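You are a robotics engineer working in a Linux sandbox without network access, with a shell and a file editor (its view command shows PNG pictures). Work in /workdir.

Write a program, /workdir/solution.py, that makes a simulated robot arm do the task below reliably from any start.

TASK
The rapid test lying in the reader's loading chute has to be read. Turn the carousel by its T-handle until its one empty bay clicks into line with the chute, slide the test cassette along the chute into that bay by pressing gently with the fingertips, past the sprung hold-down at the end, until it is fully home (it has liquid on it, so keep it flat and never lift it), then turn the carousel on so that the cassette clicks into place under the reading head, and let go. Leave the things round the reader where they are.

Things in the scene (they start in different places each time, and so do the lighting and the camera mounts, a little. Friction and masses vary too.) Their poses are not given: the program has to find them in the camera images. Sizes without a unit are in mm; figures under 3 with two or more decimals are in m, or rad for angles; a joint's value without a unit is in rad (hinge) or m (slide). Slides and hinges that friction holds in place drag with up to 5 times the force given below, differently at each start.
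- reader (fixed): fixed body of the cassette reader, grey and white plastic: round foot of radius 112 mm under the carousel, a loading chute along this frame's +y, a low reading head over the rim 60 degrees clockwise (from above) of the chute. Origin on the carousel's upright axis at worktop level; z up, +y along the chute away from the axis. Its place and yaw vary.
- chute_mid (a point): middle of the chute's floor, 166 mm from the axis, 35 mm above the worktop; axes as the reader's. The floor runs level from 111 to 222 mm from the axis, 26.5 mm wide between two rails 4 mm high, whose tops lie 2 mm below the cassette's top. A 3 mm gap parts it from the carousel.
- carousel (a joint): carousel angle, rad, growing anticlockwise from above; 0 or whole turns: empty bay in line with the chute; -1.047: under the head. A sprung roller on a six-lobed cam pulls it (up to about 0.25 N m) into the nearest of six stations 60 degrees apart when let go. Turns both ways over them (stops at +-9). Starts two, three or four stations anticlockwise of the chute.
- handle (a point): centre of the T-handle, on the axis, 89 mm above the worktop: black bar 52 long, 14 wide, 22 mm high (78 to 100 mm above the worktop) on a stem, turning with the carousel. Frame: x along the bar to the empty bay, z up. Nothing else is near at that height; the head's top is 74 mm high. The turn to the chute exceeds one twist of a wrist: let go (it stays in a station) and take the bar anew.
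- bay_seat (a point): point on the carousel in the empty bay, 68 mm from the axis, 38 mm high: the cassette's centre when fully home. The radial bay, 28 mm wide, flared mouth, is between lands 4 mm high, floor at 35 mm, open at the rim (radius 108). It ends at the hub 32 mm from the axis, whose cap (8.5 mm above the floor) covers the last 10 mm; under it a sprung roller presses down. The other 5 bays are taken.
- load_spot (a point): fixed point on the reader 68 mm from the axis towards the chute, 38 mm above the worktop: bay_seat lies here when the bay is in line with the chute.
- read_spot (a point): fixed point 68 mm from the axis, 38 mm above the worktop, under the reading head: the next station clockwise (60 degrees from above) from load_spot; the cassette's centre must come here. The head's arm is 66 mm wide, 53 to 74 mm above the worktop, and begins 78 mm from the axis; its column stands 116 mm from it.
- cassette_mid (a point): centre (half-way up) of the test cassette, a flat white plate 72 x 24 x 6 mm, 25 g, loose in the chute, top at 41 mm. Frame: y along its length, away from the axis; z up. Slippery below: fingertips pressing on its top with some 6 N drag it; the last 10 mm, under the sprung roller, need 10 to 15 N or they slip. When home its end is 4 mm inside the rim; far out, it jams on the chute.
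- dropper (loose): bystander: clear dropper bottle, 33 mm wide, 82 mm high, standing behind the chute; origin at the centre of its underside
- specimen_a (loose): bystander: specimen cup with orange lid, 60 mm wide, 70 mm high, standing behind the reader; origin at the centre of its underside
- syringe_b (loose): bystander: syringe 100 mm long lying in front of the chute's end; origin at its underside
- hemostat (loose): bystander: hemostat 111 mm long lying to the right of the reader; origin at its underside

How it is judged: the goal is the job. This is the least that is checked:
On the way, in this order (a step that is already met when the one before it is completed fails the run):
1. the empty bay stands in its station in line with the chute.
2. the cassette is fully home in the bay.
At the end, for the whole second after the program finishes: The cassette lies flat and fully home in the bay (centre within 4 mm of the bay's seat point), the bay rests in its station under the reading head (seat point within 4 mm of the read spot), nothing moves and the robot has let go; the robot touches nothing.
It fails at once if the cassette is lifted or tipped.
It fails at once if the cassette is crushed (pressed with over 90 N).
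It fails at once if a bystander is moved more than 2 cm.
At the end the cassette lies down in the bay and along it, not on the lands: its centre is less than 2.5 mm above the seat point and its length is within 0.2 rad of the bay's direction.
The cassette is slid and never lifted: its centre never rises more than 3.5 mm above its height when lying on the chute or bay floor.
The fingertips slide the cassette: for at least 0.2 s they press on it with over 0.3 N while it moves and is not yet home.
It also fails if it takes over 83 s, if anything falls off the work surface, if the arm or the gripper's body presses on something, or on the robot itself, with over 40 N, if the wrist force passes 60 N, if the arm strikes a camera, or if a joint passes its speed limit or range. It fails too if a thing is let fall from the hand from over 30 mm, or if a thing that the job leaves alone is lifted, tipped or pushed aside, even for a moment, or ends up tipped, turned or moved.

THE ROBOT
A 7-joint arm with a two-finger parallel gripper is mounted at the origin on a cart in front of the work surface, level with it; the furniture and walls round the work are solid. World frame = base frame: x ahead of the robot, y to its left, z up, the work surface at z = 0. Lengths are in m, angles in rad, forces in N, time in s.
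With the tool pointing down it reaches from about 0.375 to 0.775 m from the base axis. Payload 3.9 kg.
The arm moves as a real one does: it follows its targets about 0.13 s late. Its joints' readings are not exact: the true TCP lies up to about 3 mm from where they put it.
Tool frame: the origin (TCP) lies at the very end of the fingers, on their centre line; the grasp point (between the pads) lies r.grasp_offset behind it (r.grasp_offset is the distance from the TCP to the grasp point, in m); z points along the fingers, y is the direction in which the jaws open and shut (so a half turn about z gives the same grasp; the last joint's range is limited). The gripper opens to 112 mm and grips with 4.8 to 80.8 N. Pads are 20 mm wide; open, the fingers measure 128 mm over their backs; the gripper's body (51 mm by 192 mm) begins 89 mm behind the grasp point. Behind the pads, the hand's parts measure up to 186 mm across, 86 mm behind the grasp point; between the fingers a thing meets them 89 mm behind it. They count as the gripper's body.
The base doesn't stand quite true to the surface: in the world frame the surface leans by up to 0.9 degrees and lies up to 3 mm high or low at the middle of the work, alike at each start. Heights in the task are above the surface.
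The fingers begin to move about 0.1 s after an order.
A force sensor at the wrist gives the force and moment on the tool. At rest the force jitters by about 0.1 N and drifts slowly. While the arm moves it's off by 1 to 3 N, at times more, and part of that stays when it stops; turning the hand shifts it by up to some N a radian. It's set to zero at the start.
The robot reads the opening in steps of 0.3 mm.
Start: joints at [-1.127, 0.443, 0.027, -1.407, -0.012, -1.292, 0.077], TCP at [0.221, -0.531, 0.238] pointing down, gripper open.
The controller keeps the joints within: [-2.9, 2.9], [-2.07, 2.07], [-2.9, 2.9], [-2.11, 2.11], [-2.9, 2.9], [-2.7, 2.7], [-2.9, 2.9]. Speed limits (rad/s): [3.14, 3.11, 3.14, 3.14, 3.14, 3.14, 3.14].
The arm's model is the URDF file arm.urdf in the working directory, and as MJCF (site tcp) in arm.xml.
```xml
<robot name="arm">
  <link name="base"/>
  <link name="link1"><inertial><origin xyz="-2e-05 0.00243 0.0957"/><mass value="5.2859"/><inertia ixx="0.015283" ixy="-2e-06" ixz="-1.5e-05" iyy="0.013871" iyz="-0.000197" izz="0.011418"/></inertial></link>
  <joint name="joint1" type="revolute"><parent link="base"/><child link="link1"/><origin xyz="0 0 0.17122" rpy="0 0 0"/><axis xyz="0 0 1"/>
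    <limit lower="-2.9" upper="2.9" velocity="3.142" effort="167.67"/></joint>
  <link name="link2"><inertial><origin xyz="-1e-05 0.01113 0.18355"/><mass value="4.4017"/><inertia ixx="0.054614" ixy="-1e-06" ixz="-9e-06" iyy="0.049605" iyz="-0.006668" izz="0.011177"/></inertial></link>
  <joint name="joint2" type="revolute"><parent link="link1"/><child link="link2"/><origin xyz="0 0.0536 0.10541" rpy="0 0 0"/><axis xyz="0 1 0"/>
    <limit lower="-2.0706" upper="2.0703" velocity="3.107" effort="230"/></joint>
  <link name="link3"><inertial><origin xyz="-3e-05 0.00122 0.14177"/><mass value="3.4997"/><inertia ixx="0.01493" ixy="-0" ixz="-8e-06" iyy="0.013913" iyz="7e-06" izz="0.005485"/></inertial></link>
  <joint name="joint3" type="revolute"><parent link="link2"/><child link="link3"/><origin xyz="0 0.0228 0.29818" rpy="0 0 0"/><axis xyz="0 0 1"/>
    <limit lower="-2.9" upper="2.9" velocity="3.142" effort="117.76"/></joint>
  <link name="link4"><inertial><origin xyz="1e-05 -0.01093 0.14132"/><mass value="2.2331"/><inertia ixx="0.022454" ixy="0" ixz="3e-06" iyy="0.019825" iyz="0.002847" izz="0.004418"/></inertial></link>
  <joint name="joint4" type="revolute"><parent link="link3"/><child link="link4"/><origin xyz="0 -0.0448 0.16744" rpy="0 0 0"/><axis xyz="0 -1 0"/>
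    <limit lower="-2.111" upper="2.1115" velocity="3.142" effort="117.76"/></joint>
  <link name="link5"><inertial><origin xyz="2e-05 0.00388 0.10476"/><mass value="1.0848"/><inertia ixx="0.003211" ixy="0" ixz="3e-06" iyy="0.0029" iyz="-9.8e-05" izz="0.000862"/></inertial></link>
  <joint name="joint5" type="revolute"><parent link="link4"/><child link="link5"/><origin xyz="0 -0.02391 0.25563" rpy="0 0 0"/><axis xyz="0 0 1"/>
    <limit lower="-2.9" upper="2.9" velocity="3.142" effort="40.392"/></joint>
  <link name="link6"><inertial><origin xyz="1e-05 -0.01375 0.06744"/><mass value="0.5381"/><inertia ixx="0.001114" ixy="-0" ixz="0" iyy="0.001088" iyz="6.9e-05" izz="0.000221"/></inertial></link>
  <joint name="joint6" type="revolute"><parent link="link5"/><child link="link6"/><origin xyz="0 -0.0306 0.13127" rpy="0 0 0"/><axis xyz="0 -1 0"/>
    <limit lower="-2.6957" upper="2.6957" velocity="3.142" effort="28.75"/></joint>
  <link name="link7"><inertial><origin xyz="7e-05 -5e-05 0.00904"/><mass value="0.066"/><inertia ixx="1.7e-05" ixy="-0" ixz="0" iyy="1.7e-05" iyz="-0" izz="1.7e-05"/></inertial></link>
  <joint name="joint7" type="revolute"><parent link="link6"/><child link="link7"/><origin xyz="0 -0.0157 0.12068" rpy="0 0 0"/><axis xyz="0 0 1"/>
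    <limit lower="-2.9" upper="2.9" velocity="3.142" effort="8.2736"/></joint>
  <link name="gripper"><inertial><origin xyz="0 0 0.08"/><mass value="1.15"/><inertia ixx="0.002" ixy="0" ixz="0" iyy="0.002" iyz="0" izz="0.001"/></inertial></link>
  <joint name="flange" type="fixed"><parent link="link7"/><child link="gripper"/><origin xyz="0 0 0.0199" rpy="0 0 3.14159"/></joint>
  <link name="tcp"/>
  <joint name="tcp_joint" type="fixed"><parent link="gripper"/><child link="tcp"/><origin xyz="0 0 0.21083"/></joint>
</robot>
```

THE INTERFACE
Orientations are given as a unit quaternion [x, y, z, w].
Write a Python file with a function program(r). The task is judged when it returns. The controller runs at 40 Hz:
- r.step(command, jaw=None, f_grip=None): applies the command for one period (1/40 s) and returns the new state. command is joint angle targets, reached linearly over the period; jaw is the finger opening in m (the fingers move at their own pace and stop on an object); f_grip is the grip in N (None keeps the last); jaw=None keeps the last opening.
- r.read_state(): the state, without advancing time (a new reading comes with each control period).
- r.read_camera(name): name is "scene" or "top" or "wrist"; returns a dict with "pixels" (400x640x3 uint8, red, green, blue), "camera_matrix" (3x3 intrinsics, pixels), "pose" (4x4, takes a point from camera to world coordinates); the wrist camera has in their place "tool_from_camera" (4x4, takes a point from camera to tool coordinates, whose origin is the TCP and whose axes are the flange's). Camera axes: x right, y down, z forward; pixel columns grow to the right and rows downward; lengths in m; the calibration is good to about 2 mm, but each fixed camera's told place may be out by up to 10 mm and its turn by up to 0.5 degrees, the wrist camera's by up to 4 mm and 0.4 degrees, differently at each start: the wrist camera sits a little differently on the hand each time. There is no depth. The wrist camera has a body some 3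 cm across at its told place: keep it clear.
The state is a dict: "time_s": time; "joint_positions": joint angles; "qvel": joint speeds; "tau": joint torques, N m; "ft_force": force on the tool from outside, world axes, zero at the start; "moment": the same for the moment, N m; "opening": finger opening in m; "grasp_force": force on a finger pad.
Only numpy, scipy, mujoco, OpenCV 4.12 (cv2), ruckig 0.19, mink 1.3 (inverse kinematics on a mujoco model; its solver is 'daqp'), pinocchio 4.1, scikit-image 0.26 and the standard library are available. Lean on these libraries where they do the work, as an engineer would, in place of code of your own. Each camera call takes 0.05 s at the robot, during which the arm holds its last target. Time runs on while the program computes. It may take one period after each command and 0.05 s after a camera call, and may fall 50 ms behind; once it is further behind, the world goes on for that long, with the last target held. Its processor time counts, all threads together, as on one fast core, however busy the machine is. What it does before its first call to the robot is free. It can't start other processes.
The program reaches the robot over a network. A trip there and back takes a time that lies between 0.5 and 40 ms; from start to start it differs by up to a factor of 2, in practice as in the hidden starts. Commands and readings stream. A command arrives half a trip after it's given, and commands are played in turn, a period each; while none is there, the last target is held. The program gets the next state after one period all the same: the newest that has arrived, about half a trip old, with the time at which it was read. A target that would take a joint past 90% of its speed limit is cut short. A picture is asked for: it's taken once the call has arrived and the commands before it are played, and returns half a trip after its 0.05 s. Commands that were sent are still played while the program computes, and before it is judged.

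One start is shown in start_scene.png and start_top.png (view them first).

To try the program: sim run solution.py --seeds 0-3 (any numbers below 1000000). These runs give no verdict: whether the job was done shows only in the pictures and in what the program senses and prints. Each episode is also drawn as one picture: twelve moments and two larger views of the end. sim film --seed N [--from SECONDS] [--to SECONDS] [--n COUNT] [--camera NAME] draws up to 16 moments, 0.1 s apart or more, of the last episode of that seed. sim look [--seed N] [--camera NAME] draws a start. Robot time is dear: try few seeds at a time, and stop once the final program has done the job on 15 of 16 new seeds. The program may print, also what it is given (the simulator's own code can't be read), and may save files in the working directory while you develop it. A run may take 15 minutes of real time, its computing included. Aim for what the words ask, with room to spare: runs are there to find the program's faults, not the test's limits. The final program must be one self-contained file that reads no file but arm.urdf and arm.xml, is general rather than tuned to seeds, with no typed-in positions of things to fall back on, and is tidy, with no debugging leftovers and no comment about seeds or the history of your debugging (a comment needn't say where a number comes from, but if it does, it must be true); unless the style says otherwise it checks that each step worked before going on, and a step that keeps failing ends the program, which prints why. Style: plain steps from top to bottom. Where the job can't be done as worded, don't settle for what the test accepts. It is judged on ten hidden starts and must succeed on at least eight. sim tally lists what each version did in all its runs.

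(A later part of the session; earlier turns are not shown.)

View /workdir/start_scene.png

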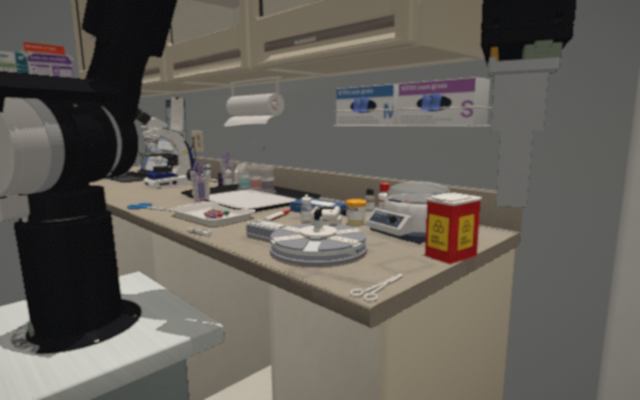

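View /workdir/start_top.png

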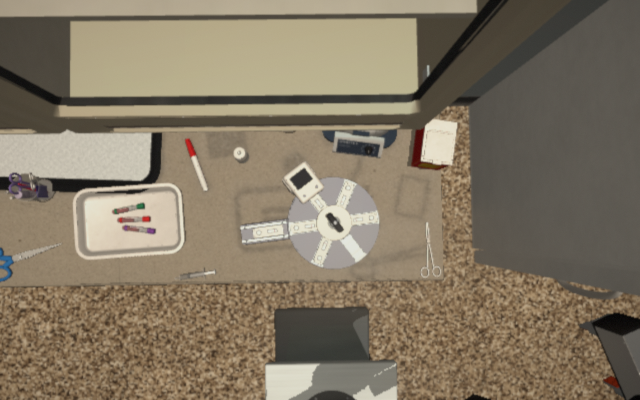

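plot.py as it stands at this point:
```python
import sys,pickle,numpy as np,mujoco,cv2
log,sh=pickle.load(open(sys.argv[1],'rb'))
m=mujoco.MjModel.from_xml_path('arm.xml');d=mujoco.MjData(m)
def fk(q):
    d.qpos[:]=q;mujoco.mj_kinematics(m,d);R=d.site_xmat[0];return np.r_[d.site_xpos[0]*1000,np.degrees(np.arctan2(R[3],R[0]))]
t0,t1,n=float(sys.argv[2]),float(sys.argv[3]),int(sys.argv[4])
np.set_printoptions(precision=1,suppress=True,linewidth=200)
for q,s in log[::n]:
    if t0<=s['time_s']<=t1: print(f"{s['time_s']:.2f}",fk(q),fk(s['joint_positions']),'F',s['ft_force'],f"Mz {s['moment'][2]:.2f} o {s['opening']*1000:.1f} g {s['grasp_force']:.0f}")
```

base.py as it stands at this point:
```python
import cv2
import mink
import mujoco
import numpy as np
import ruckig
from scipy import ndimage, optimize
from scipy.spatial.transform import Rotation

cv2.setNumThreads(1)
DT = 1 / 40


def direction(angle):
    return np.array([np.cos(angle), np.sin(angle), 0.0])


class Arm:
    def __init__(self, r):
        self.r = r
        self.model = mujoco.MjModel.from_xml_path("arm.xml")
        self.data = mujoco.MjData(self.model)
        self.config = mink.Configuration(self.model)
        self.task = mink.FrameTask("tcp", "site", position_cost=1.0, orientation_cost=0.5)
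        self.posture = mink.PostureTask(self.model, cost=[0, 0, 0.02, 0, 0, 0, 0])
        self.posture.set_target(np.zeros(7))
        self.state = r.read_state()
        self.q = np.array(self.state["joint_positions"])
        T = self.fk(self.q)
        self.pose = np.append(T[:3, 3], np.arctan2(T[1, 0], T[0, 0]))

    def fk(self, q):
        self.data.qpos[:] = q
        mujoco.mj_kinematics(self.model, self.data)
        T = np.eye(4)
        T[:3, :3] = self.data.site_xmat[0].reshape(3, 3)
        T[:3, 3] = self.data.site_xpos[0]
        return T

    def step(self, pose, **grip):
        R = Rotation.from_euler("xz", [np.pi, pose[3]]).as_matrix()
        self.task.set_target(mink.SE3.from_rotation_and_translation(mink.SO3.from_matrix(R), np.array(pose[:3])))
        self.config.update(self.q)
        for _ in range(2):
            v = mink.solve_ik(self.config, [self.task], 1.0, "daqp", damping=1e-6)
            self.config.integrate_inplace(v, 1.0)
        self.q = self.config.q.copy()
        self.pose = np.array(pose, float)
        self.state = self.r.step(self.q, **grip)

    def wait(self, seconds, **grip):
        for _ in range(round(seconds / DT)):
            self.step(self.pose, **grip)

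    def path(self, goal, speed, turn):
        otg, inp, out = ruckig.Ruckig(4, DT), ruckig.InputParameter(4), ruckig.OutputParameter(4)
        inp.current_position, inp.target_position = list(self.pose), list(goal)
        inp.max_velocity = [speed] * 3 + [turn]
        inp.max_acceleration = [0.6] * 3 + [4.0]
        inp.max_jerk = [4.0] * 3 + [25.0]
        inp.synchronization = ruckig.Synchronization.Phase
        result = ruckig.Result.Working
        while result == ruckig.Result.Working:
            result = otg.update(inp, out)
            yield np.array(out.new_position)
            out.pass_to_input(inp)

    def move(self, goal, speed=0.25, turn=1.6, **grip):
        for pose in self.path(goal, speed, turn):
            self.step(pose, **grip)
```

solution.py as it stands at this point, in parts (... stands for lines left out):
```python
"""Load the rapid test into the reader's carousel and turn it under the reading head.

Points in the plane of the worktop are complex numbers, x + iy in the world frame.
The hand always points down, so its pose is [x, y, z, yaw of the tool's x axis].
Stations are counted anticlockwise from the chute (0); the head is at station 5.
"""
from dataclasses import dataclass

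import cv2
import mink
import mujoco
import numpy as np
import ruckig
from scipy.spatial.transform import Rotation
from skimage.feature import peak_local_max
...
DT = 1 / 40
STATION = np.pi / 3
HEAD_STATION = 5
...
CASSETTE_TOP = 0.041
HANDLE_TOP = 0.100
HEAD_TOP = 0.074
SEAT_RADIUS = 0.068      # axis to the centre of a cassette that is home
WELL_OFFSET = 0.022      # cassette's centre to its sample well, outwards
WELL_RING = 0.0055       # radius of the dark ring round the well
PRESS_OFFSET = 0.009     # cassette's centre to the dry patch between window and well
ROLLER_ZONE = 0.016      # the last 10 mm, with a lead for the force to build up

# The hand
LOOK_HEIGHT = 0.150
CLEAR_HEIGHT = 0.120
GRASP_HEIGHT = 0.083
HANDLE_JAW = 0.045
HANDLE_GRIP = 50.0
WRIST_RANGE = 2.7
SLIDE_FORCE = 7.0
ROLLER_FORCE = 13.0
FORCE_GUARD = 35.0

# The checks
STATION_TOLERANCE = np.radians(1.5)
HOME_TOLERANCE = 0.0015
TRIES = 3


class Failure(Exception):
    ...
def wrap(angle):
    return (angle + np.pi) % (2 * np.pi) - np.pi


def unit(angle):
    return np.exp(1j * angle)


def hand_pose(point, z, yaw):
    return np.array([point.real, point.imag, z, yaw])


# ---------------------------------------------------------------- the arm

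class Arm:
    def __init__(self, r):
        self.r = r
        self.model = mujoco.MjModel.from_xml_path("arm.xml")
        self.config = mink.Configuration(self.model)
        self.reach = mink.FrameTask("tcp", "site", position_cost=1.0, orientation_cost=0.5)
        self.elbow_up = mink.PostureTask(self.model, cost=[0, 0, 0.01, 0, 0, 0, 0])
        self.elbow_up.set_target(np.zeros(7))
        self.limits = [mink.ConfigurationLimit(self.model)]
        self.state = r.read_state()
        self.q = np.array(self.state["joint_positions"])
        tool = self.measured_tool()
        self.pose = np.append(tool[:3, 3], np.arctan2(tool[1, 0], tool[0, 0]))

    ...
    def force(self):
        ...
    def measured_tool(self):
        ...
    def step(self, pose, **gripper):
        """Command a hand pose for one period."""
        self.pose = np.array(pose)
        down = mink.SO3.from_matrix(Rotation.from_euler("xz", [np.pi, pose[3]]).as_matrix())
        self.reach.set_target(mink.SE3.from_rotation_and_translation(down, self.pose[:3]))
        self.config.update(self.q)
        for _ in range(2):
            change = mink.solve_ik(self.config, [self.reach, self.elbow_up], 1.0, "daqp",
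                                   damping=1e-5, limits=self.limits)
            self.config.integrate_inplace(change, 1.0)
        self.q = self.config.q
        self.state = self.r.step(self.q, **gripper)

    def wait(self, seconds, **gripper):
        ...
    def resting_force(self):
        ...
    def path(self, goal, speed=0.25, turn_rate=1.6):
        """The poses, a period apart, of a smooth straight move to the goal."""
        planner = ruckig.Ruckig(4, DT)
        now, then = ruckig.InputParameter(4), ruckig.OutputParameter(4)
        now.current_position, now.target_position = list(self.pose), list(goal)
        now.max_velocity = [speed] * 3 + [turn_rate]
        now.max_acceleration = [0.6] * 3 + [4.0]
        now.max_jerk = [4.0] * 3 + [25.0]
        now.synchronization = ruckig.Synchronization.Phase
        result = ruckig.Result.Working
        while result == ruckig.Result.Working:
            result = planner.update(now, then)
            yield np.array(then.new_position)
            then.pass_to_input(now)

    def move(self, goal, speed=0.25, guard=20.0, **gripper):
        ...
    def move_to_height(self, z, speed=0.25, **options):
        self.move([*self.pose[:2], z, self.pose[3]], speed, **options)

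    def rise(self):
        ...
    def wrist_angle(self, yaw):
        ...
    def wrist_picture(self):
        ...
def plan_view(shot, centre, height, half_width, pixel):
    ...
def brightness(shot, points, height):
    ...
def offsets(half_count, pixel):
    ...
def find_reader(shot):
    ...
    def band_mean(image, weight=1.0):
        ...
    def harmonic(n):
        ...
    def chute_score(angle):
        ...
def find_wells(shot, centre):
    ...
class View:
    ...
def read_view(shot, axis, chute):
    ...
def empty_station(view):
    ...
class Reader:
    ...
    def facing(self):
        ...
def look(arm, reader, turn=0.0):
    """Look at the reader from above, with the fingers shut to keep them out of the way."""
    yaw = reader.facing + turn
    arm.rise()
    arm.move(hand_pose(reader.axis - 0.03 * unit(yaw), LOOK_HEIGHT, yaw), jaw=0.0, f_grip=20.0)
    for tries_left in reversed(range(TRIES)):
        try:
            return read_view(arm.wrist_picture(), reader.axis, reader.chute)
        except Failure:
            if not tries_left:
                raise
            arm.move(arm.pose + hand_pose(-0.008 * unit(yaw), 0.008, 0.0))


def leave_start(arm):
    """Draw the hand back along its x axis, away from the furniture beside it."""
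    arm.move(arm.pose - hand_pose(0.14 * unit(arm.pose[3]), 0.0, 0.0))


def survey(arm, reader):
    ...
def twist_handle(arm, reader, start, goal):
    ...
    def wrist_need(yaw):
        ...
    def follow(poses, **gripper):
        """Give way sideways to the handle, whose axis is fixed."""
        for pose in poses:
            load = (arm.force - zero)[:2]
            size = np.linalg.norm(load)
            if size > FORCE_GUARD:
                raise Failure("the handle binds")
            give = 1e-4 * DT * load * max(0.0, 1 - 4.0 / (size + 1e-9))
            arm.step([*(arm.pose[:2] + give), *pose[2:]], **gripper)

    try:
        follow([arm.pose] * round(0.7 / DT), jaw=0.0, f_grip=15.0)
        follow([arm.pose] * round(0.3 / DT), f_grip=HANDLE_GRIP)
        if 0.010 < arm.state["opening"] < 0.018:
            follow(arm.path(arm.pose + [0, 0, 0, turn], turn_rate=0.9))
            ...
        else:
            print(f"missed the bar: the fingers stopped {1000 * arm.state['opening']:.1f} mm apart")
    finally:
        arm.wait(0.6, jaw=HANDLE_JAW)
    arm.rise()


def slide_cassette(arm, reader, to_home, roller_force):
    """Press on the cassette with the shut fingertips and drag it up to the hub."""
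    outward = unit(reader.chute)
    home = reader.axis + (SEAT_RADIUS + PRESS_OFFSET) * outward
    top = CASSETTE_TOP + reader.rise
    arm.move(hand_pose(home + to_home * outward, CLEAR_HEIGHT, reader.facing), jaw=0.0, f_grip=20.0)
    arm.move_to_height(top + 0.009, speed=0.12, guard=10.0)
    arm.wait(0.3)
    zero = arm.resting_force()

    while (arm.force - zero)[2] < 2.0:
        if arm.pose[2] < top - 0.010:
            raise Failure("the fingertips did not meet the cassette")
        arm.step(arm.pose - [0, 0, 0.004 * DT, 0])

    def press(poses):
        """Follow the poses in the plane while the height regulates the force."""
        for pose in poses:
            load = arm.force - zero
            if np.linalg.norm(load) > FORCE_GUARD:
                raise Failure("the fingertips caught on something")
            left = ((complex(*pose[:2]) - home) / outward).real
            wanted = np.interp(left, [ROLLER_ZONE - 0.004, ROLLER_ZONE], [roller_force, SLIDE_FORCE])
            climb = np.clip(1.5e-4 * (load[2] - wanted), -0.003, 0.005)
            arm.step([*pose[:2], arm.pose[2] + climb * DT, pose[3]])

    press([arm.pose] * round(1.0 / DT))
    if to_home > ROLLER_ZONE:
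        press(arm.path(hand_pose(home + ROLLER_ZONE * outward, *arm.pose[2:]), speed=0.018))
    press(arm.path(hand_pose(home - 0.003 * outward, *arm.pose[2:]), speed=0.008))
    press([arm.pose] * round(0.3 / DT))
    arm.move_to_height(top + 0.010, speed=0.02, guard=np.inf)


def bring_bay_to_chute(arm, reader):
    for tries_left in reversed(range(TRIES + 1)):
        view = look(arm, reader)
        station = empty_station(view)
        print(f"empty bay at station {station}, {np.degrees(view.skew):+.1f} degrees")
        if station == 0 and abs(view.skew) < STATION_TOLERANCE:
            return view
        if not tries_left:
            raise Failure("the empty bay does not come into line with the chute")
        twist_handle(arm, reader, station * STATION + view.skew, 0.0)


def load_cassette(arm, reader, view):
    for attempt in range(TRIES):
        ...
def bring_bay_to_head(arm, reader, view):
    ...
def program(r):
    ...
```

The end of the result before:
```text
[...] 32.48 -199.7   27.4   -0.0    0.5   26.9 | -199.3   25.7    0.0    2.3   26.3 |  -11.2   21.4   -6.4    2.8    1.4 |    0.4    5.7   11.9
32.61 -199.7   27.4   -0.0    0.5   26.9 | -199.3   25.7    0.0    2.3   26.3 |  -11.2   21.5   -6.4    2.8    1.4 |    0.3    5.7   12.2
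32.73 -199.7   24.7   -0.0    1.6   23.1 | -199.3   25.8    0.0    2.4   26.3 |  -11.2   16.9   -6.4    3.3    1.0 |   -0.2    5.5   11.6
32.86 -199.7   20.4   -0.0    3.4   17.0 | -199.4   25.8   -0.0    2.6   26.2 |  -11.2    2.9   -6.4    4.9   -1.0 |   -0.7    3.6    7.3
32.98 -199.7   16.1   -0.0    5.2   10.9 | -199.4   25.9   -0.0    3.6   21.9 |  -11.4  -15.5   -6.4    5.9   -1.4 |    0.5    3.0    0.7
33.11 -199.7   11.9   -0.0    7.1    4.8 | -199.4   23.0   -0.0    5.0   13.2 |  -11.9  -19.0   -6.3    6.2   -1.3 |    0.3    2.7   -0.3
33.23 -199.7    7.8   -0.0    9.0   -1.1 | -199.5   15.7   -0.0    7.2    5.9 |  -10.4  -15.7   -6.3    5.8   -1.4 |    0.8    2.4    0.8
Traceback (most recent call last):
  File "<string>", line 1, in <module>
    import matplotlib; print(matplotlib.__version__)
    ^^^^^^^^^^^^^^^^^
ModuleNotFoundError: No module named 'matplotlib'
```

```bash
cd /workdir; cat > n.py <<'E'
import numpy as np,mujoco
from scipy.spatial.transform import Rotation as Ro
from scipy.optimize import least_squares
np.set_printoptions(precision=3,suppress=True,linewidth=200)
m=mujoco.MjModel.from_xml_path('arm.xml');d=mujoco.MjData(m)
def ik(p,yaw,q3,q0=[0.2,.45,0,-1.9,0,-.75,0]):
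    R=Ro.from_euler('xz',[np.pi,yaw])
    def f(q):
        d.qpos[:]=q;mujoco.mj_kinematics(m,d)
        return np.r_[d.site_xpos[0]-p,(Ro.from_matrix(d.site_xmat[0].reshape(3,3))*R.inv()).as_rotvec(),q[2]-q3]
    q=least_squares(f,q0,xtol=1e-12).x;f(q);return q,d.xpos[4].copy()
for q3 in np.arange(-1,1.1,.2): print(round(q3,1),*ik([.47,.05,.045],0,q3))
for ax,ch in(((.487,-.07),98),((.44,0),98),((.47,.016),75),((.44,-.06),105),((.51,.02),75)):
  for a,b in((0,0),(0.5,-.1),(0,-.6),(-.2,-.8),(.2,.8)):
    u=np.array([np.cos(np.radians(ch)),np.sin(np.radians(ch))])
    Q=np.array([ik([*(np.array(ax)+u*(.175-.1*s)),.045],np.radians(ch-90),a+(b-a)*s)[0] for s in(0,.05,.95,1)])
    print(ax,ch,a,b,(Q[1]-Q[0])*20,(Q[3]-Q[2])*20,Q[:,3].min().round(2))
E
python3 n.py; python3 plot.py d/run_479_-60.pkl 51 68 6
```

```text
-1.0 [ 0.774  0.94  -1.    -1.724  0.921 -1.023 -0.57 ] [0.216 0.285 0.582]
-0.8 [ 0.7    0.801 -0.8   -1.756  0.716 -0.902 -0.416] [0.209 0.235 0.624]
-0.6 [ 0.599  0.688 -0.6   -1.796  0.514 -0.818 -0.255] [0.206 0.188 0.652]
-0.4 [ 0.476  0.601 -0.4   -1.842  0.324 -0.764 -0.097] [0.205 0.145 0.671]
-0.2 [ 0.337  0.534 -0.2   -1.891  0.152 -0.731  0.051] [0.206 0.107 0.682]
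-0.0 [ 0.188  0.486 -0.    -1.941 -0.    -0.715  0.188] [0.208 0.072 0.688]
0.2 [ 0.032  0.452  0.2   -1.99  -0.133 -0.712  0.314] [0.21  0.039 0.692]
0.4 [-0.125  0.433  0.4   -2.037 -0.251 -0.717  0.432] [0.214 0.008 0.692]
0.6 [-0.282  0.428  0.6   -2.082 -0.358 -0.732  0.546] [ 0.219 -0.022  0.69 ]
0.8 [-0.436  0.438  0.8   -2.123 -0.458 -0.758  0.659] [ 0.224 -0.055  0.685]
1.0 [-0.582  0.467  1.    -2.159 -0.557 -0.798  0.775] [ 0.232 -0.09   0.676]
(0.487, -0.07) 98 0 0 [-0.209 -0.011 -0.    -0.021  0.     0.01  -0.209] [-0.21   0.019  0.     0.035  0.    -0.016 -0.21 ] -1.94
(0.487, -0.07) 98 0.5 -0.1 [ 0.259  0.007 -0.6    0.114  0.327  0.053 -0.553] [ 0.238  0.161 -0.6    0.186  0.454 -0.061 -0.618] -2.06
(0.487, -0.07) 98 0 -0.6 [ 0.248  0.114 -0.6    0.129  0.432 -0.021 -0.605] [ 0.124  0.312 -0.6    0.167  0.592 -0.217 -0.686] -1.94
(0.487, -0.07) 98 -0.2 -0.8 [ 0.224  0.164 -0.6    0.128  0.49  -0.063 -0.64 ] [ 0.05   0.388 -0.6    0.146  0.617 -0.314 -0.679] -1.89
(0.487, -0.07) 98 0.2 0.8 [-0.682 -0.086  0.6   -0.166 -0.371  0.004  0.154] [-0.656  0.075  0.6   -0.084 -0.312 -0.115  0.137] -2.11
(0.44, 0) 98 0 0 [-0.211 -0.037 -0.    -0.068  0.     0.031 -0.211] [-0.228 -0.006  0.    -0.01   0.     0.005 -0.228] -2.04
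(0.44, 0) 98 0.5 -0.1 [ 0.26  -0.014 -0.6    0.066  0.318  0.069 -0.551] [ 0.241  0.134 -0.6    0.137  0.43  -0.036 -0.631] -2.12
(0.44, 0) 98 0 -0.6 [ 0.258  0.087 -0.6    0.08   0.417  0.002 -0.602] [ 0.139  0.288 -0.6    0.122  0.589 -0.185 -0.735] -2.0
(0.44, 0) 98 -0.2 -0.8 [ 0.239  0.136 -0.6    0.079  0.476 -0.037 -0.642] [ 0.065  0.373 -0.6    0.103  0.622 -0.29  -0.745] -1.95
(0.44, 0) 98 0.2 0.8 [-0.695 -0.114  0.6   -0.21  -0.348  0.027  0.142] [-0.694  0.026  0.6   -0.124 -0.257 -0.065  0.094] -2.22
(0.47, 0.016) 75 0 0 [-0.143 -0.09   0.    -0.174 -0.     0.084 -0.143] [-0.174 -0.066  0.    -0.125 -0.     0.058 -0.174] -1.87
(0.47, 0.016) 75 0.5 -0.1 [ 0.277 -0.087 -0.6   -0.03   0.399  0.149 -0.497] [ 0.266  0.076 -0.6    0.026  0.461  0.012 -0.582] -1.85
(0.47, 0.016) 75 0 -0.6 [ 0.277  0.036 -0.6   -0.02   0.467  0.049 -0.537] [ 0.178  0.225 -0.6    0.005  0.577 -0.137 -0.651] -1.73
(0.47, 0.016) 75 -0.2 -0.8 [ 0.258  0.087 -0.6   -0.024  0.507  0.003 -0.562] [ 0.117  0.3   -0.6   -0.015  0.601 -0.23  -0.654] -1.69
(0.47, 0.016) 75 0.2 0.8 [-0.593 -0.161  0.6   -0.324 -0.408  0.073  0.23 ] [-0.641 -0.013  0.6   -0.239 -0.278 -0.037  0.163] -2.06
(0.44, -0.06) 105 0 0 [-0.244 -0.     0.    -0.    -0.     0.    -0.244] [-0.237  0.034 -0.     0.06   0.    -0.026 -0.237] -2.11
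(0.44, -0.06) 105 0.5 -0.1 [ 0.245  0.035 -0.6    0.128  0.263  0.024 -0.553] [ 0.238  0.173 -0.6    0.207  0.422 -0.065 -0.636] -2.23
(0.44, -0.06) 105 0 -0.6 [ 0.243  0.123 -0.6    0.144  0.388 -0.026 -0.623] [ 0.126  0.329 -0.6    0.194  0.599 -0.218 -0.752] -2.11
(0.44, -0.06) 105 -0.2 -0.8 [ 0.222  0.17  -0.6    0.145  0.46  -0.061 -0.673] [ 0.046  0.416 -0.6    0.174  0.635 -0.327 -0.762] -2.06
(0.44, -0.06) 105 0.2 0.8 [-0.739 -0.08   0.6   -0.139 -0.32  -0.     0.091] [-0.696  0.064  0.6   -0.056 -0.273 -0.094  0.096] -2.26
(0.51, 0.02) 75 0 0 [-0.136 -0.092 -0.    -0.18  -0.     0.088 -0.136] [-0.162 -0.067 -0.    -0.129 -0.     0.062 -0.162] -1.75
(0.51, 0.02) 75 0.5 -0.1 [ 0.263 -0.093 -0.6   -0.033  0.418  0.16  -0.482] [ 0.256  0.076 -0.6    0.024  0.479  0.012 -0.566] -1.73
(0.51, 0.02) 75 0 -0.6 [ 0.26   0.035 -0.6   -0.024  0.483  0.052 -0.52 ] [ 0.167  0.22  -0.6   -0.     0.578 -0.138 -0.613] -1.61
(0.51, 0.02) 75 -0.2 -0.8 [ 0.24   0.086 -0.6   -0.029  0.519  0.004 -0.539] [ 0.108  0.287 -0.6   -0.021  0.597 -0.223 -0.608] -1.57
(0.51, 0.02) 75 0.2 0.8 [-0.566 -0.161  0.6   -0.333 -0.429  0.075  0.237] [-0.617  0.004  0.6   -0.247 -0.312 -0.056  0.188] -1.94
51.04 [475.   10.6  47.6   8.2] [475.   10.9  48.1   8.2] F [0.7 2.7 0.6] Mz 0.06 o 0.6 g 0
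51.19 [475.   10.6  47.    8.2] [475.   10.9  47.5   8.2] F [0.9 2.9 0.2] Mz 0.04 o 0.6 g 0
51.34 [475.   10.6  46.4   8.2] [475.   10.9  46.9   8.2] F [0.8 2.7 0.3] Mz 0.05 o 0.6 g 0
51.49 [475.   10.6  45.8   8.2] [475.   10.9  46.3   8.2] F [0.8 2.6 0.4] Mz 0.06 o 0.6 g 0
51.64 [475.   10.6  45.2   8.2] [475.   10.9  45.7   8.2] F [0.7 2.6 0.3] Mz 0.03 o 0.6 g 0
51.79 [475.   10.6  44.7   8.2] [475.   10.9  45.3   8.2] F [-0.3  3.5  7. ] Mz 0.03 o 0.6 g 3
51.94 [475.   10.6  44.5   8.2] [475.   10.9  45.3   8.2] F [-0.9  3.8  9.5] Mz 0.02 o 0.6 g 5
52.09 [475.   10.6  44.4   8.2] [475.1  10.9  45.2   8.2] F [-1.3  3.9 11.4] Mz 0.04 o 0.6 g 6
52.24 [475.   10.6  44.2   8.2] [475.1  10.9  45.2   8.2] F [-1.5  4.2 12.9] Mz 0.03 o 0.6 g 6
52.39 [475.   10.6  44.1   8.2] [475.1  10.9  45.2   8.2] F [-1.4  4.3 13.8] Mz 0.03 o 0.6 g 7
52.54 [475.   10.6  44.1   8.2] [475.1  10.9  45.2   8.2] F [-1.5  4.3 14.7] Mz 0.02 o 0.6 g 7
52.69 [475.   10.6  44.    8.2] [475.1  10.9  45.2   8.2] F [-1.6  4.5 15.4] Mz 0.02 o 0.6 g 7
52.84 [475.1  10.1  44.    8.2] [475.1  10.9  45.2   8.2] F [-1.6  4.5 15.8] Mz 0.03 o 0.6 g 8
52.99 [475.2   8.9  43.9   8.2] [475.1  10.9  45.2   8.2] F [-1.6  4.8 17.5] Mz 0.04 o 0.6 g 9
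53.14 [475.4   7.7  44.    8.2] [475.2  10.8  45.2   8.3] F [-1.9  9.2 19.1] Mz 0.01 o 0.6 g 9
53.29 [475.6   6.5  44.    8.2] [475.5  10.   45.2   8.4] F [-1.2  8.8 18.7] Mz 0.04 o 0.6 g 9
53.44 [475.7   5.3  44.    8.2] [475.8   8.8  45.2   8.4] F [-0.4  8.6 17.5] Mz 0.05 o 0.6 g 9
53.59 [475.9   4.1  44.    8.2] [475.9   7.6  45.2   8.4] F [ 0.1  8.4 16.7] Mz 0.06 o 0.6 g 8
53.74 [476.1   3.1  44.    8.2] [475.9   6.4  45.1   8.4] F [-0.2 10.1 20.5] Mz 0.05 o 0.6 g 10
53.89 [476.1   3.1  44.1   8.2] [476.    6.   45.1   8.4] F [ 0.  12.  24.5] Mz 0.03 o 0.6 g 12
54.04 [476.1   3.1  44.3   8.2] [476.    6.   45.1   8.4] F [ 0.  12.1 24.5] Mz 0.03 o 0.6 g 12
54.19 [476.1   3.1  45.4   8.2] [476.    6.   45.1   8.4] F [ 0.1 12.2 24.4] Mz 0.03 o 0.6 g 12
54.34 [476.1   3.1  48.4   8.2] [476.    6.   45.1   8.4] F [-0.3 12.2 24. ] Mz 0.04 o 0.6 g 12
54.49 [476.1   3.1  51.4   8.2] [475.3   5.5  45.3   8.4] F [3.1 4.4 6.9] Mz 0.03 o 0.6 g 3
54.64 [476.1   3.1  54.4   8.2] [471.9   4.5  46.2   8.3] F [ 0.   2.4 -0.7] Mz 0.05 o 0.6 g 0
54.79 [476.1   3.1  56.    8.2] [473.9   3.8  51.7   8.3] F [0.7 3.1 0.6] Mz 0.03 o 0.6 g 0
54.94 [476.1   3.1  57.3   8.2] [475.4   3.2  55.    8.3] F [0.8 2.5 0.1] Mz 0.04 o 0.6 g 0
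55.09 [476.1   3.1  68.6   8.2] [475.3   3.   58.7   8.2] F [-0.1  2.7 -0. ] Mz 0.05 o 0.6 g 0
55.24 [476.1   3.1  90.3   8.2] [475.4   2.9  73.1   8.2] F [ 1.2  2.7 -1.5] Mz 0.04 o 0.6 g 0
55.39 [476.1   3.1 110.8   8.2] [476.2   3.   95.5   8.2] F [-0.   2.6  0.9] Mz 0.05 o 0.6 g 0
55.54 [476.1   3.1 119.4   8.2] [476.8   3.  113.8   8.2] F [0.8 2.6 1.2] Mz 0.04 o 0.6 g 0
55.69 [476.    3.  120.    8.2] [476.5   3.  119.9   8.2] F [0.8 2.7 0.5] Mz 0.05 o 0.6 g 0
55.84 [474.8  -2.1 122.    8.2] [475.7   2.3 120.    8.3] F [1.  2.9 0. ] Mz 0.05 o 0.6 g 0
55.99 [470.4 -20.  128.9   8.2] [474.5  -5.7 123.4   8.4] F [1.  3.5 0.2] Mz 0.04 o 0.6 g 0
56.14 [464.1 -45.6 138.9   8.2] [471.1 -25.9 132.3   8.3] F [1.3 3.  0.3] Mz 0.04 o 0.6 g 0
56.29 [459.  -66.2 146.8   8.2] [464.7 -51.1 142.    8.2] F [0.6 0.9 0.1] Mz 0.05 o 0.6 g 0
56.44 [457.1 -74.  149.8   8.2] [458.7 -69.  148.1   8.1] F [0.6 1.2 0.8] Mz 0.05 o 0.6 g 0
56.59 [457.  -74.4 150.    8.2] [456.5 -74.4 149.6   8.1] F [0.7 2.2 0.1] Mz 0.05 o 0.6 g 0
56.74 [457.  -74.4 150.    8.2] [456.2 -74.6 149.6   8.2] F [0.9 2.9 0.2] Mz 0.06 o 0.6 g 0
56.89 [457.  -74.4 150.    8.2] [456.3 -74.6 149.7   8.2] F [1.  2.8 0.6] Mz 0.06 o 0.6 g 0
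57.09 [457.3 -74.4 149.7   8.2] [456.9 -74.6 150.    8.2] F [0.7 2.8 0.1] Mz 0.04 o 0.6 g 0
57.24 [464.  -73.4 142.9   8.2] [457.9 -74.7 150.5   8.2] F [0.1 3.4 0.1] Mz 0.04 o 11.1 g 0
57.39 [477.8 -71.4 129.    8.2] [467.2 -75.1 143.4   8.1] F [0.  1.6 1.3] Mz 0.04 o 29.4 g 0
57.54 [486.1 -70.2 120.6   8.2] [479.6 -72.9 127.6   8.1] F [ 1.4  3.1 -0.3] Mz 0.04 o 43.8 g 0
57.69 [486.7 -70.1 120.    8.3] [485.2 -71.  119.8   8.2] F [ 1.1  2.8 -0.4] Mz 0.04 o 44.9 g 0
57.84 [486.7 -70.1 120.   10.1] [486.3 -70.4 119.6   8.5] F [1.  2.7 0.4] Mz 0.05 o 44.9 g 0
57.99 [486.7 -70.1 120.   16.8] [486.4 -70.3 119.6  11.7] F [-0.   3.2  0.1] Mz 0.02 o 44.9 g 0
58.14 [486.7 -70.1 120.   28.5] [486.4 -70.3 119.6  19.6] F [-0.5  2.6  0.1] Mz 0.05 o 44.9 g 0
58.29 [486.7 -70.1 120.   42.2] [486.4 -70.3 119.6  31.6] F [ 0.   4.4 -1.2] Mz 0.05 o 44.9 g 0
58.44 [486.7 -70.1 120.   55.9] [486.4 -70.3 119.6  45.1] F [-0.8  3.9  1.4] Mz 0.06 o 44.9 g 0
58.59 [486.7 -70.1 120.   69.7] [486.4 -70.3 119.6  58.8] F [1.  4.2 0.3] Mz 0.07 o 44.9 g 0
58.74 [486.7 -70.1 120.   83. ] [486.4 -70.3 119.6  72.6] F [-1.1  3.4  1.5] Mz 0.04 o 44.9 g 0
58.89 [486.7 -70.1 120.   92.8] [486.4 -70.3 119.6  85. ] F [-1.   4.9 -0.1] Mz 0.06 o 44.9 g 0
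59.04 [486.7 -70.1 120.   97.5] [486.4 -70.3 119.6  93.6] F [-2.2  3.7  0. ] Mz 0.05 o 44.9 g 0
59.19 [486.7 -70.1 120.   98.2] [486.4 -70.3 119.6  97.3] F [-1.9  3.7  0.4] Mz 0.04 o 44.9 g 0
59.34 [486.7 -70.1 117.8  98.2] [486.6 -70.3 119.6  98. ] F [-2.6  3.9  0.5] Mz 0.04 o 44.9 g 0
59.49 [486.7 -70.1 109.3  98.2] [489.9 -70.5 118.2  98.1] F [-1.5  4.1  1.2] Mz 0.06 o 44.9 g 0
59.64 [486.7 -70.1 100.3  98.2] [489.1 -70.5 109.   98.2] F [-1.8  4.8  0.6] Mz 0.05 o 44.9 g 0
59.79 [486.7 -70.1  91.5  98.2] [487.6 -70.4  98.7  98.2] F [-2.3  3.7  0.1] Mz 0.04 o 44.9 g 0
59.94 [486.7 -70.1  88.   98.2] [486.8 -70.3  90.4  98.2] F [-2.1  3.5 -0.3] Mz 0.05 o 44.9 g 0
60.09 [486.7 -70.1  88.   98.2] [486.7 -70.3  88.   98.2] F [-2.6  4.   0.1] Mz 0.05 o 44.9 g 0
60.24 [486.7 -70.1  88.   98.2] [486.8 -70.3  87.9  98.2] F [-2.6  3.9  0.3] Mz 0.05 o 44.9 g 0
60.39 [486.7 -70.1  88.   98.2] [486.7 -70.2  87.9  98.2] F [-2.4  3.6  0.1] Mz 0.06 o 44.9 g 0
60.54 [486.7 -70.1  88.   98.2] [486.7 -69.9  87.9  98.2] F [-2.5  3.9  0.2] Mz 0.05 o 37.4 g 0
60.69 [486.7 -70.1  88.   98.2] [486.7 -69.8  87.9  98.2] F [-2.4  3.8  0.1] Mz 0.07 o 19.1 g 0
60.84 [486.7 -70.1  88.   98.2] [487.2 -69.8  87.9  98.2] F [-2.1  6.2  1.4] Mz -0.05 o 13.9 g 15
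60.99 [486.7 -70.1  88.   98.2] [487.2 -69.8  87.9  98.2] F [-2.1  6.1  1.1] Mz -0.06 o 13.9 g 15
61.14 [486.7 -70.1  88.   98.2] [487.2 -69.8  87.9  98.2] F [-1.5  6.2  0.9] Mz -0.13 o 13.9 g 50
61.29 [486.7 -70.1  88.   98.2] [487.2 -69.8  87.9  98.2] F [-1.6  6.2  1.1] Mz -0.13 o 13.9 g 50
61.44 [486.7 -70.1  88.   97.9] [487.2 -69.8  87.9  98.2] F [-1.4  4.5  1.1] Mz -0.12 o 13.9 g 50
61.59 [486.7 -70.1  88.   94.6] [487.2 -69.7  87.9  97.4] F [-0.8  4.   0.7] Mz 0.41 o 13.9 g 50
61.74 [486.7 -70.1  88.   87.5] [487.2 -69.7  87.9  93. ] F [ 0.7  3.5 -0.6] Mz 0.47 o 13.9 g 50
61.89 [486.7 -70.1  88.   79.7] [487.3 -69.7  87.9  85.9] F [ 2.6  5.  -0.9] Mz 0.44 o 13.9 g 50
62.04 [486.7 -70.1  88.   72. ] [487.4 -69.8  87.9  78.2] F [ 5.   3.5 -3.2] Mz 0.37 o 13.9 g 50
62.19 [486.8 -70.1  88.   64.3] [487.4 -69.8  87.9  70.5] F [ 7.4  2.2 -5.3] Mz 0.31 o 13.9 g 50
62.34 [486.9 -70.1  88.   56.5] [487.5 -69.8  87.9  62.8] F [ 9.   1.8 -8.2] Mz 0.25 o 13.9 g 50
62.49 [487.  -70.2  88.   48.8] [487.6 -69.8  87.9  55. ] F [ 9.8  0.4 -9. ] Mz 0.18 o 13.9 g 50
62.64 [487.1 -70.2  88.   41.7] [487.6 -69.9  87.9  47.3] F [10.4 -1.4 -9.3] Mz 0.11 o 13.9 g 50
62.79 [487.2 -70.3  88.   38.5] [487.7 -69.9  87.9  41.2] F [10.9 -2.4 -9.5] Mz 0.04 o 13.9 g 50
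62.94 [487.4 -70.3  88.   38.2] [487.7 -70.   87.9  38.8] F [11.3 -3.3 -9.3] Mz 0.06 o 13.9 g 50
63.09 [487.5 -70.4  88.   38.2] [487.7 -70.   87.9  38.5] F [11.5 -3.6 -9.7] Mz 0.07 o 13.9 g 50
63.24 [487.7 -70.5  88.   38.2] [487.7 -70.   87.9  38.4] F [11.6 -3.5 -9.7] Mz 0.06 o 13.9 g 50
63.39 [487.7 -70.5  88.   38.2] [487.7 -70.   87.9  38.4] F [11.4 -3.7 -9.7] Mz 0.09 o 13.9 g 50
63.54 [487.7 -70.5  88.   38.2] [486.6 -69.7  87.8  38.4] F [-0.  4. -0.] Mz 0.04 o 27.4 g 0
63.69 [487.7 -70.5  88.   38.2] [486.4 -69.7  87.8  38.4] F [0.2 3.5 0.3] Mz 0.06 o 43.2 g 0
63.84 [487.7 -70.5  88.   38.2] [486.5 -69.7  87.7  38.3] F [0.1 4.  0.2] Mz 0.06 o 44.9 g 0
63.99 [487.7 -70.5  88.7  38.2] [487.3 -69.8  87.7  38.3] F [0.2 3.7 0.3] Mz 0.07 o 44.9 g 0
64.14 [487.7 -70.5  97.4  38.2] [486.7 -69.7  88.5  38.3] F [-0.4  4.1  0.5] Mz 0.04 o 44.9 g 0
64.29 [487.7 -70.5 111.9  38.2] [486.  -69.7  96.9  38.3] F [-0.1  3.6 -0. ] Mz 0.06 o 44.9 g 0
64.44 [487.7 -70.5 119.6  38.2] [487.7 -69.8 112.8  38.3] F [0.  3.4 0.8] Mz 0.07 o 44.9 g 0
64.59 [487.7 -70.5 120.   38.2] [488.2 -69.8 119.6  38.3] F [0.  3.5 0.4] Mz 0.07 o 44.9 g 0
64.74 [486.4 -70.7 121.3  37. ] [487.7 -69.9 119.9  38.1] F [0.5 4.1 0.1] Mz 0.06 o 39.9 g 0
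64.89 [480.5 -71.4 127.1  31.1] [487.3 -70.8 123.1  35.6] F [0.8 3.6 0.7] Mz 0.06 o 22.2 g 0
65.04 [470.7 -72.7 136.6  21.6] [481.8 -71.8 130.6  28.8] F [0.2 2.8 0.1] Mz 0.06 o 3.9 g 0
65.19 [461.7 -73.8 145.3  12.9] [472.2 -73.1 140.3  19.5] F [1.4 2.6 0.5] Mz 0.05 o 0.6 g 0
65.34 [457.5 -74.3 149.5   8.7] [464.5 -74.1 148.5  12.1] F [1.3 2.7 0.3] Mz 0.05 o 0.6 g 0
65.49 [457.  -74.4 150.    8.2] [461.1 -74.6 151.8   8.9] F [0.4 3.2 0.4] Mz 0.05 o 0.6 g 0
65.64 [457.  -74.4 150.    8.2] [458.7 -74.5 150.9   8.3] F [0.9 3.1 0.1] Mz 0.05 o 0.6 g 0
65.79 [457.  -74.4 150.    8.2] [457.7 -74.5 150.4   8.2] F [0.9 2.6 0.3] Mz 0.04 o 0.6 g 0
66.00 [457.  -74.4 150.    8.2] [457.2 -74.5 150.1   8.2] F [0.8 2.4 0.3] Mz 0.06 o 0.6 g 0
66.15 [457.  -74.4 150.    8.2] [457.1 -74.4 150.    8.2] F [0.8 2.5 0.2] Mz 0.06 o 0.6 g 0
```

```bash
cd /workdir; python3 - <<'E'
s=open('solution.py').read()
def rep(a,b):
    global s
    assert s.count(a)==1,(a,s.count(a)); s=s.replace(a,b)
rep("so its pose is [x, y, z, yaw of the tool's x axis].","so a pose is [x, y, z, yaw of the tool's x axis, elbow],\nwhere elbow is the third joint's angle, which swings the elbow without moving the hand.")
rep("""ROLLER_FORCE = 13.0
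FORCE_GUARD = 35.0
""","""ROLLER_FORCE = 16.0
OVERTRAVEL = 0.004       # the fingertips slip on by this much once the cassette is home
FORCE_GAIN = 2.5e-4      # m/s for each N of force error
FORCE_GUARD = 35.0
ELBOW = -0.3
ELBOW_WOUND = -1.0       # where the elbow's swing during a slide begins
ELBOW_RATE = 0.07
""")
rep("""def hand_pose(point, z, yaw):
    return np.array([point.real, point.imag, z, yaw])
""","""def hand_pose(point, z, yaw, elbow=ELBOW):
    return np.array([point.real, point.imag, z, yaw, elbow])


def shift(point=0j, z=0.0, yaw=0.0, elbow=0.0):
    return hand_pose(point, z, yaw, elbow)
""")
rep("""        self.elbow_up = mink.PostureTask(self.model, cost=[0, 0, 0.01, 0, 0, 0, 0])
        self.elbow_up.set_target(np.zeros(7))
""","""        self.elbow = mink.PostureTask(self.model, cost=[0, 0, 0.02, 0, 0, 0, 0])
""")
rep("np.append(tool[:3, 3], np.arctan2(tool[1, 0], tool[0, 0]))","np.array([*tool[:3, 3], np.arctan2(tool[1, 0], tool[0, 0]), self.q[2]])")
rep("""        self.config.update(self.q)
""","""        self.elbow.set_target(np.full(7, pose[4]))
        self.config.update(self.q)
""")
rep("self.elbow_up]","self.elbow]")
rep("damping=1e-5","damping=1e-6")
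rep("Ruckig(4, DT)","Ruckig(5, DT)")
rep("InputParameter(4), ruckig.OutputParameter(4)","InputParameter(5), ruckig.OutputParameter(5)")
rep("+ [turn_rate]","+ [turn_rate, 0.7]")
rep("+ [4.0]\n        now.max_jerk","+ [4.0, 1.5]\n        now.max_jerk")
rep("+ [25.0]","+ [25.0, 10.0]")
rep("z, self.pose[3]], speed","z, *self.pose[3:]], speed")
rep("hand_pose(-0.008 * unit(yaw), 0.008, 0.0)","shift(-0.008 * unit(yaw), z=0.008)")
rep("hand_pose(0.14 * unit(arm.pose[3]), 0.0, 0.0)","shift(0.14 * unit(arm.pose[3]))")
rep('''        """Give way sideways to the handle, whose axis is fixed."""''','''        """Follow the poses' yaw and give way to the handle, whose axis is fixed."""''')
rep("load = (arm.force - zero)[:2]\n","load = arm.force - zero\n")
rep("""1e-4 * DT * load * max(0.0, 1 - 4.0 / (size + 1e-9))
            arm.step([*(arm.pose[:2] + give), *pose[2:]], **gripper)""","""FORCE_GAIN * DT * (load - np.clip(load, -4.0, 4.0))
            arm.step([*(arm.pose[:3] + give), *pose[3:]], **gripper)""")
rep("""            size = np.linalg.norm(load)
            if size >""","""            if np.linalg.norm(load) >""")
rep("arm.pose + [0, 0, 0, turn]","arm.pose + shift(yaw=turn)")
a=s.index("def slide_cassette");b=s.index("def bring_bay_to_chute")
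s=s[:a]+'''def slide_cassette(arm, reader, to_home, roller_force):
    """Press on the cassette with the shut fingertips and drag it up to the hub.

    A joint that stands still sticks, and the force can then not be regulated. So the
    elbow swings slowly throughout, which keeps the joints turning."""
    outward = unit(reader.chute)
    home = reader.axis + (SEAT_RADIUS + PRESS_OFFSET) * outward
    top = CASSETTE_TOP + reader.rise
    arm.move(hand_pose(home + to_home * outward, CLEAR_HEIGHT, reader.facing, ELBOW_WOUND),
             jaw=0.0, f_grip=20.0)
    arm.move_to_height(top + 0.008, speed=0.12, guard=10.0)

    def creep(pose, climb):
        arm.step([*pose[:2], *(arm.pose + DT * shift(z=climb, elbow=ELBOW_RATE))[2:]])
        return arm.force

    readings = [creep(arm.pose, 0.0) for _ in range(round(0.7 / DT))]
    zero = np.mean(readings[-8:], axis=0)
    while (creep(arm.pose, -0.004) - zero)[2] < 2.0:
        if arm.pose[2] < top - 0.010:
            raise Failure("the fingertips did not meet the cassette")

    def press(poses, force):
        """Follow the poses in the plane while the height regulates the force."""
        for pose in poses:
            load = arm.force - zero
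            if np.linalg.norm(load) > FORCE_GUARD:
                raise Failure("the fingertips caught on something")
            creep(pose, np.clip(FORCE_GAIN * (load[2] - force), -0.003, 0.005))

    def drag_to(distance, speed, force):
        press([arm.pose] * round(0.5 / DT), force)
        press(arm.path(hand_pose(home + distance * outward, *arm.pose[2:]), speed), force)

    if to_home > ROLLER_ZONE:
        drag_to(ROLLER_ZONE, 0.020, SLIDE_FORCE)
    drag_to(-OVERTRAVEL, 0.010, roller_force)
    press([arm.pose] * round(0.2 / DT), roller_force)
    for _ in range(round(0.8 / DT)):
        creep(arm.pose, 0.005)


'''+s[b:]
rep("ROLLER_ZONE = 0.016      # the last 10 mm, with a lead for the force to build up","ROLLER_ZONE = 0.013      # the last 10 mm before home, and a margin")
open('solution.py','w').write(s)
E
cat solution.py wrap.py > dev.py; sim run dev.py --seeds 4-5
```

```text
seed 4: ran (42.53 s)
  peaks (forces smoothed over 0.04 s; joint_speed as a share of its limit): {'wrist_N': 17.38, 'joint_speed': 0.53}
  printed:
    Reader(axis=np.complex128(0.5040229274800168-0.006356479981461882j), chute=np.float64(1.3005353218970521), rise=0.0)
        (512-10.1j) 42.2 1.3 {0, 1, 2, 3} 1 -0.1
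        (514.1-9.7j) 42.5 1.39 {0, 1, 2, 3} 1 93.3
    Reader(axis=np.complex128(0.5129167531365061-0.009285407157303948j), chute=np.float64(1.3240394657467678), rise=np.float64(0.001392703795798901))
        (514.1-9.7j) 42.3 0.12 {0, 1, 2, 3} 1 93.2
    empty bay at station 4, +0.1 degrees
        (513.7-9.5j) 42.3 0.17 {1, 2, 3, 4} 0 93.4
    empty bay at station 0, +0.2 degrees
        (513.9-9.6j) 42.8 0.27 {0, 1, 2, 3, 4} 0 -0.1
    cassette slid from 93.4 to -0.1 mm from home
        (513.8-9.4j) 42.6 0.37 {0, 1, 2, 3, 4} 2 -0.2
    loaded bay at station 5, +0.4 degrees
    done: the cassette is under the reading head
    d/run_504_-6.pkl
seed 5: ran (43.05 s)
  peaks (forces smoothed over 0.04 s; joint_speed as a share of its limit): {'wrist_N': 18.28, 'joint_speed': 0.52}
  printed:
    Reader(axis=np.complex128(0.4620305697680925-0.005048734152701406j), chute=np.float64(1.7081818891878573), rise=0.0)
        (461.5-6.2j) 44.4 0.8 {0, 1, 2, 3} 1 -0.4
        (467.9-4.6j) 44.2 1.08 {0, 1, 2, 3} 1 100.2
    Reader(axis=np.complex128(0.4642624230843883-0.0035911224927389607j), chute=np.float64(1.7246059639329825), rise=np.float64(0.0032983580497233725))
        (467.8-4.4j) 43.6 0.03 {0, 1, 2, 3} 1 100.2
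    empty bay at station 4, +0.0 degrees
        (467.9-4.4j) 44.2 -0.17 {1, 2, 3, 4} 0 100.4
    empty bay at station 0, -0.2 degrees
        (468.1-4.6j) 44.4 -0.2 {0, 1, 2, 3, 4} 0 -0.1
    cassette slid from 100.4 to -0.1 mm from home
        (467.9-4.3j) 44.5 0.0 {0, 1, 2, 3, 4} 2 -0.2
    loaded bay at station 5, +0.0 degrees
    done: the cassette is under the reading head
    d/run_462_-5.pkl
seed 4 drawn, picture: /workdir/pics/film_5_4.png
seed 5 drawn, picture: /workdir/pics/film_5_5.png
2 run
```

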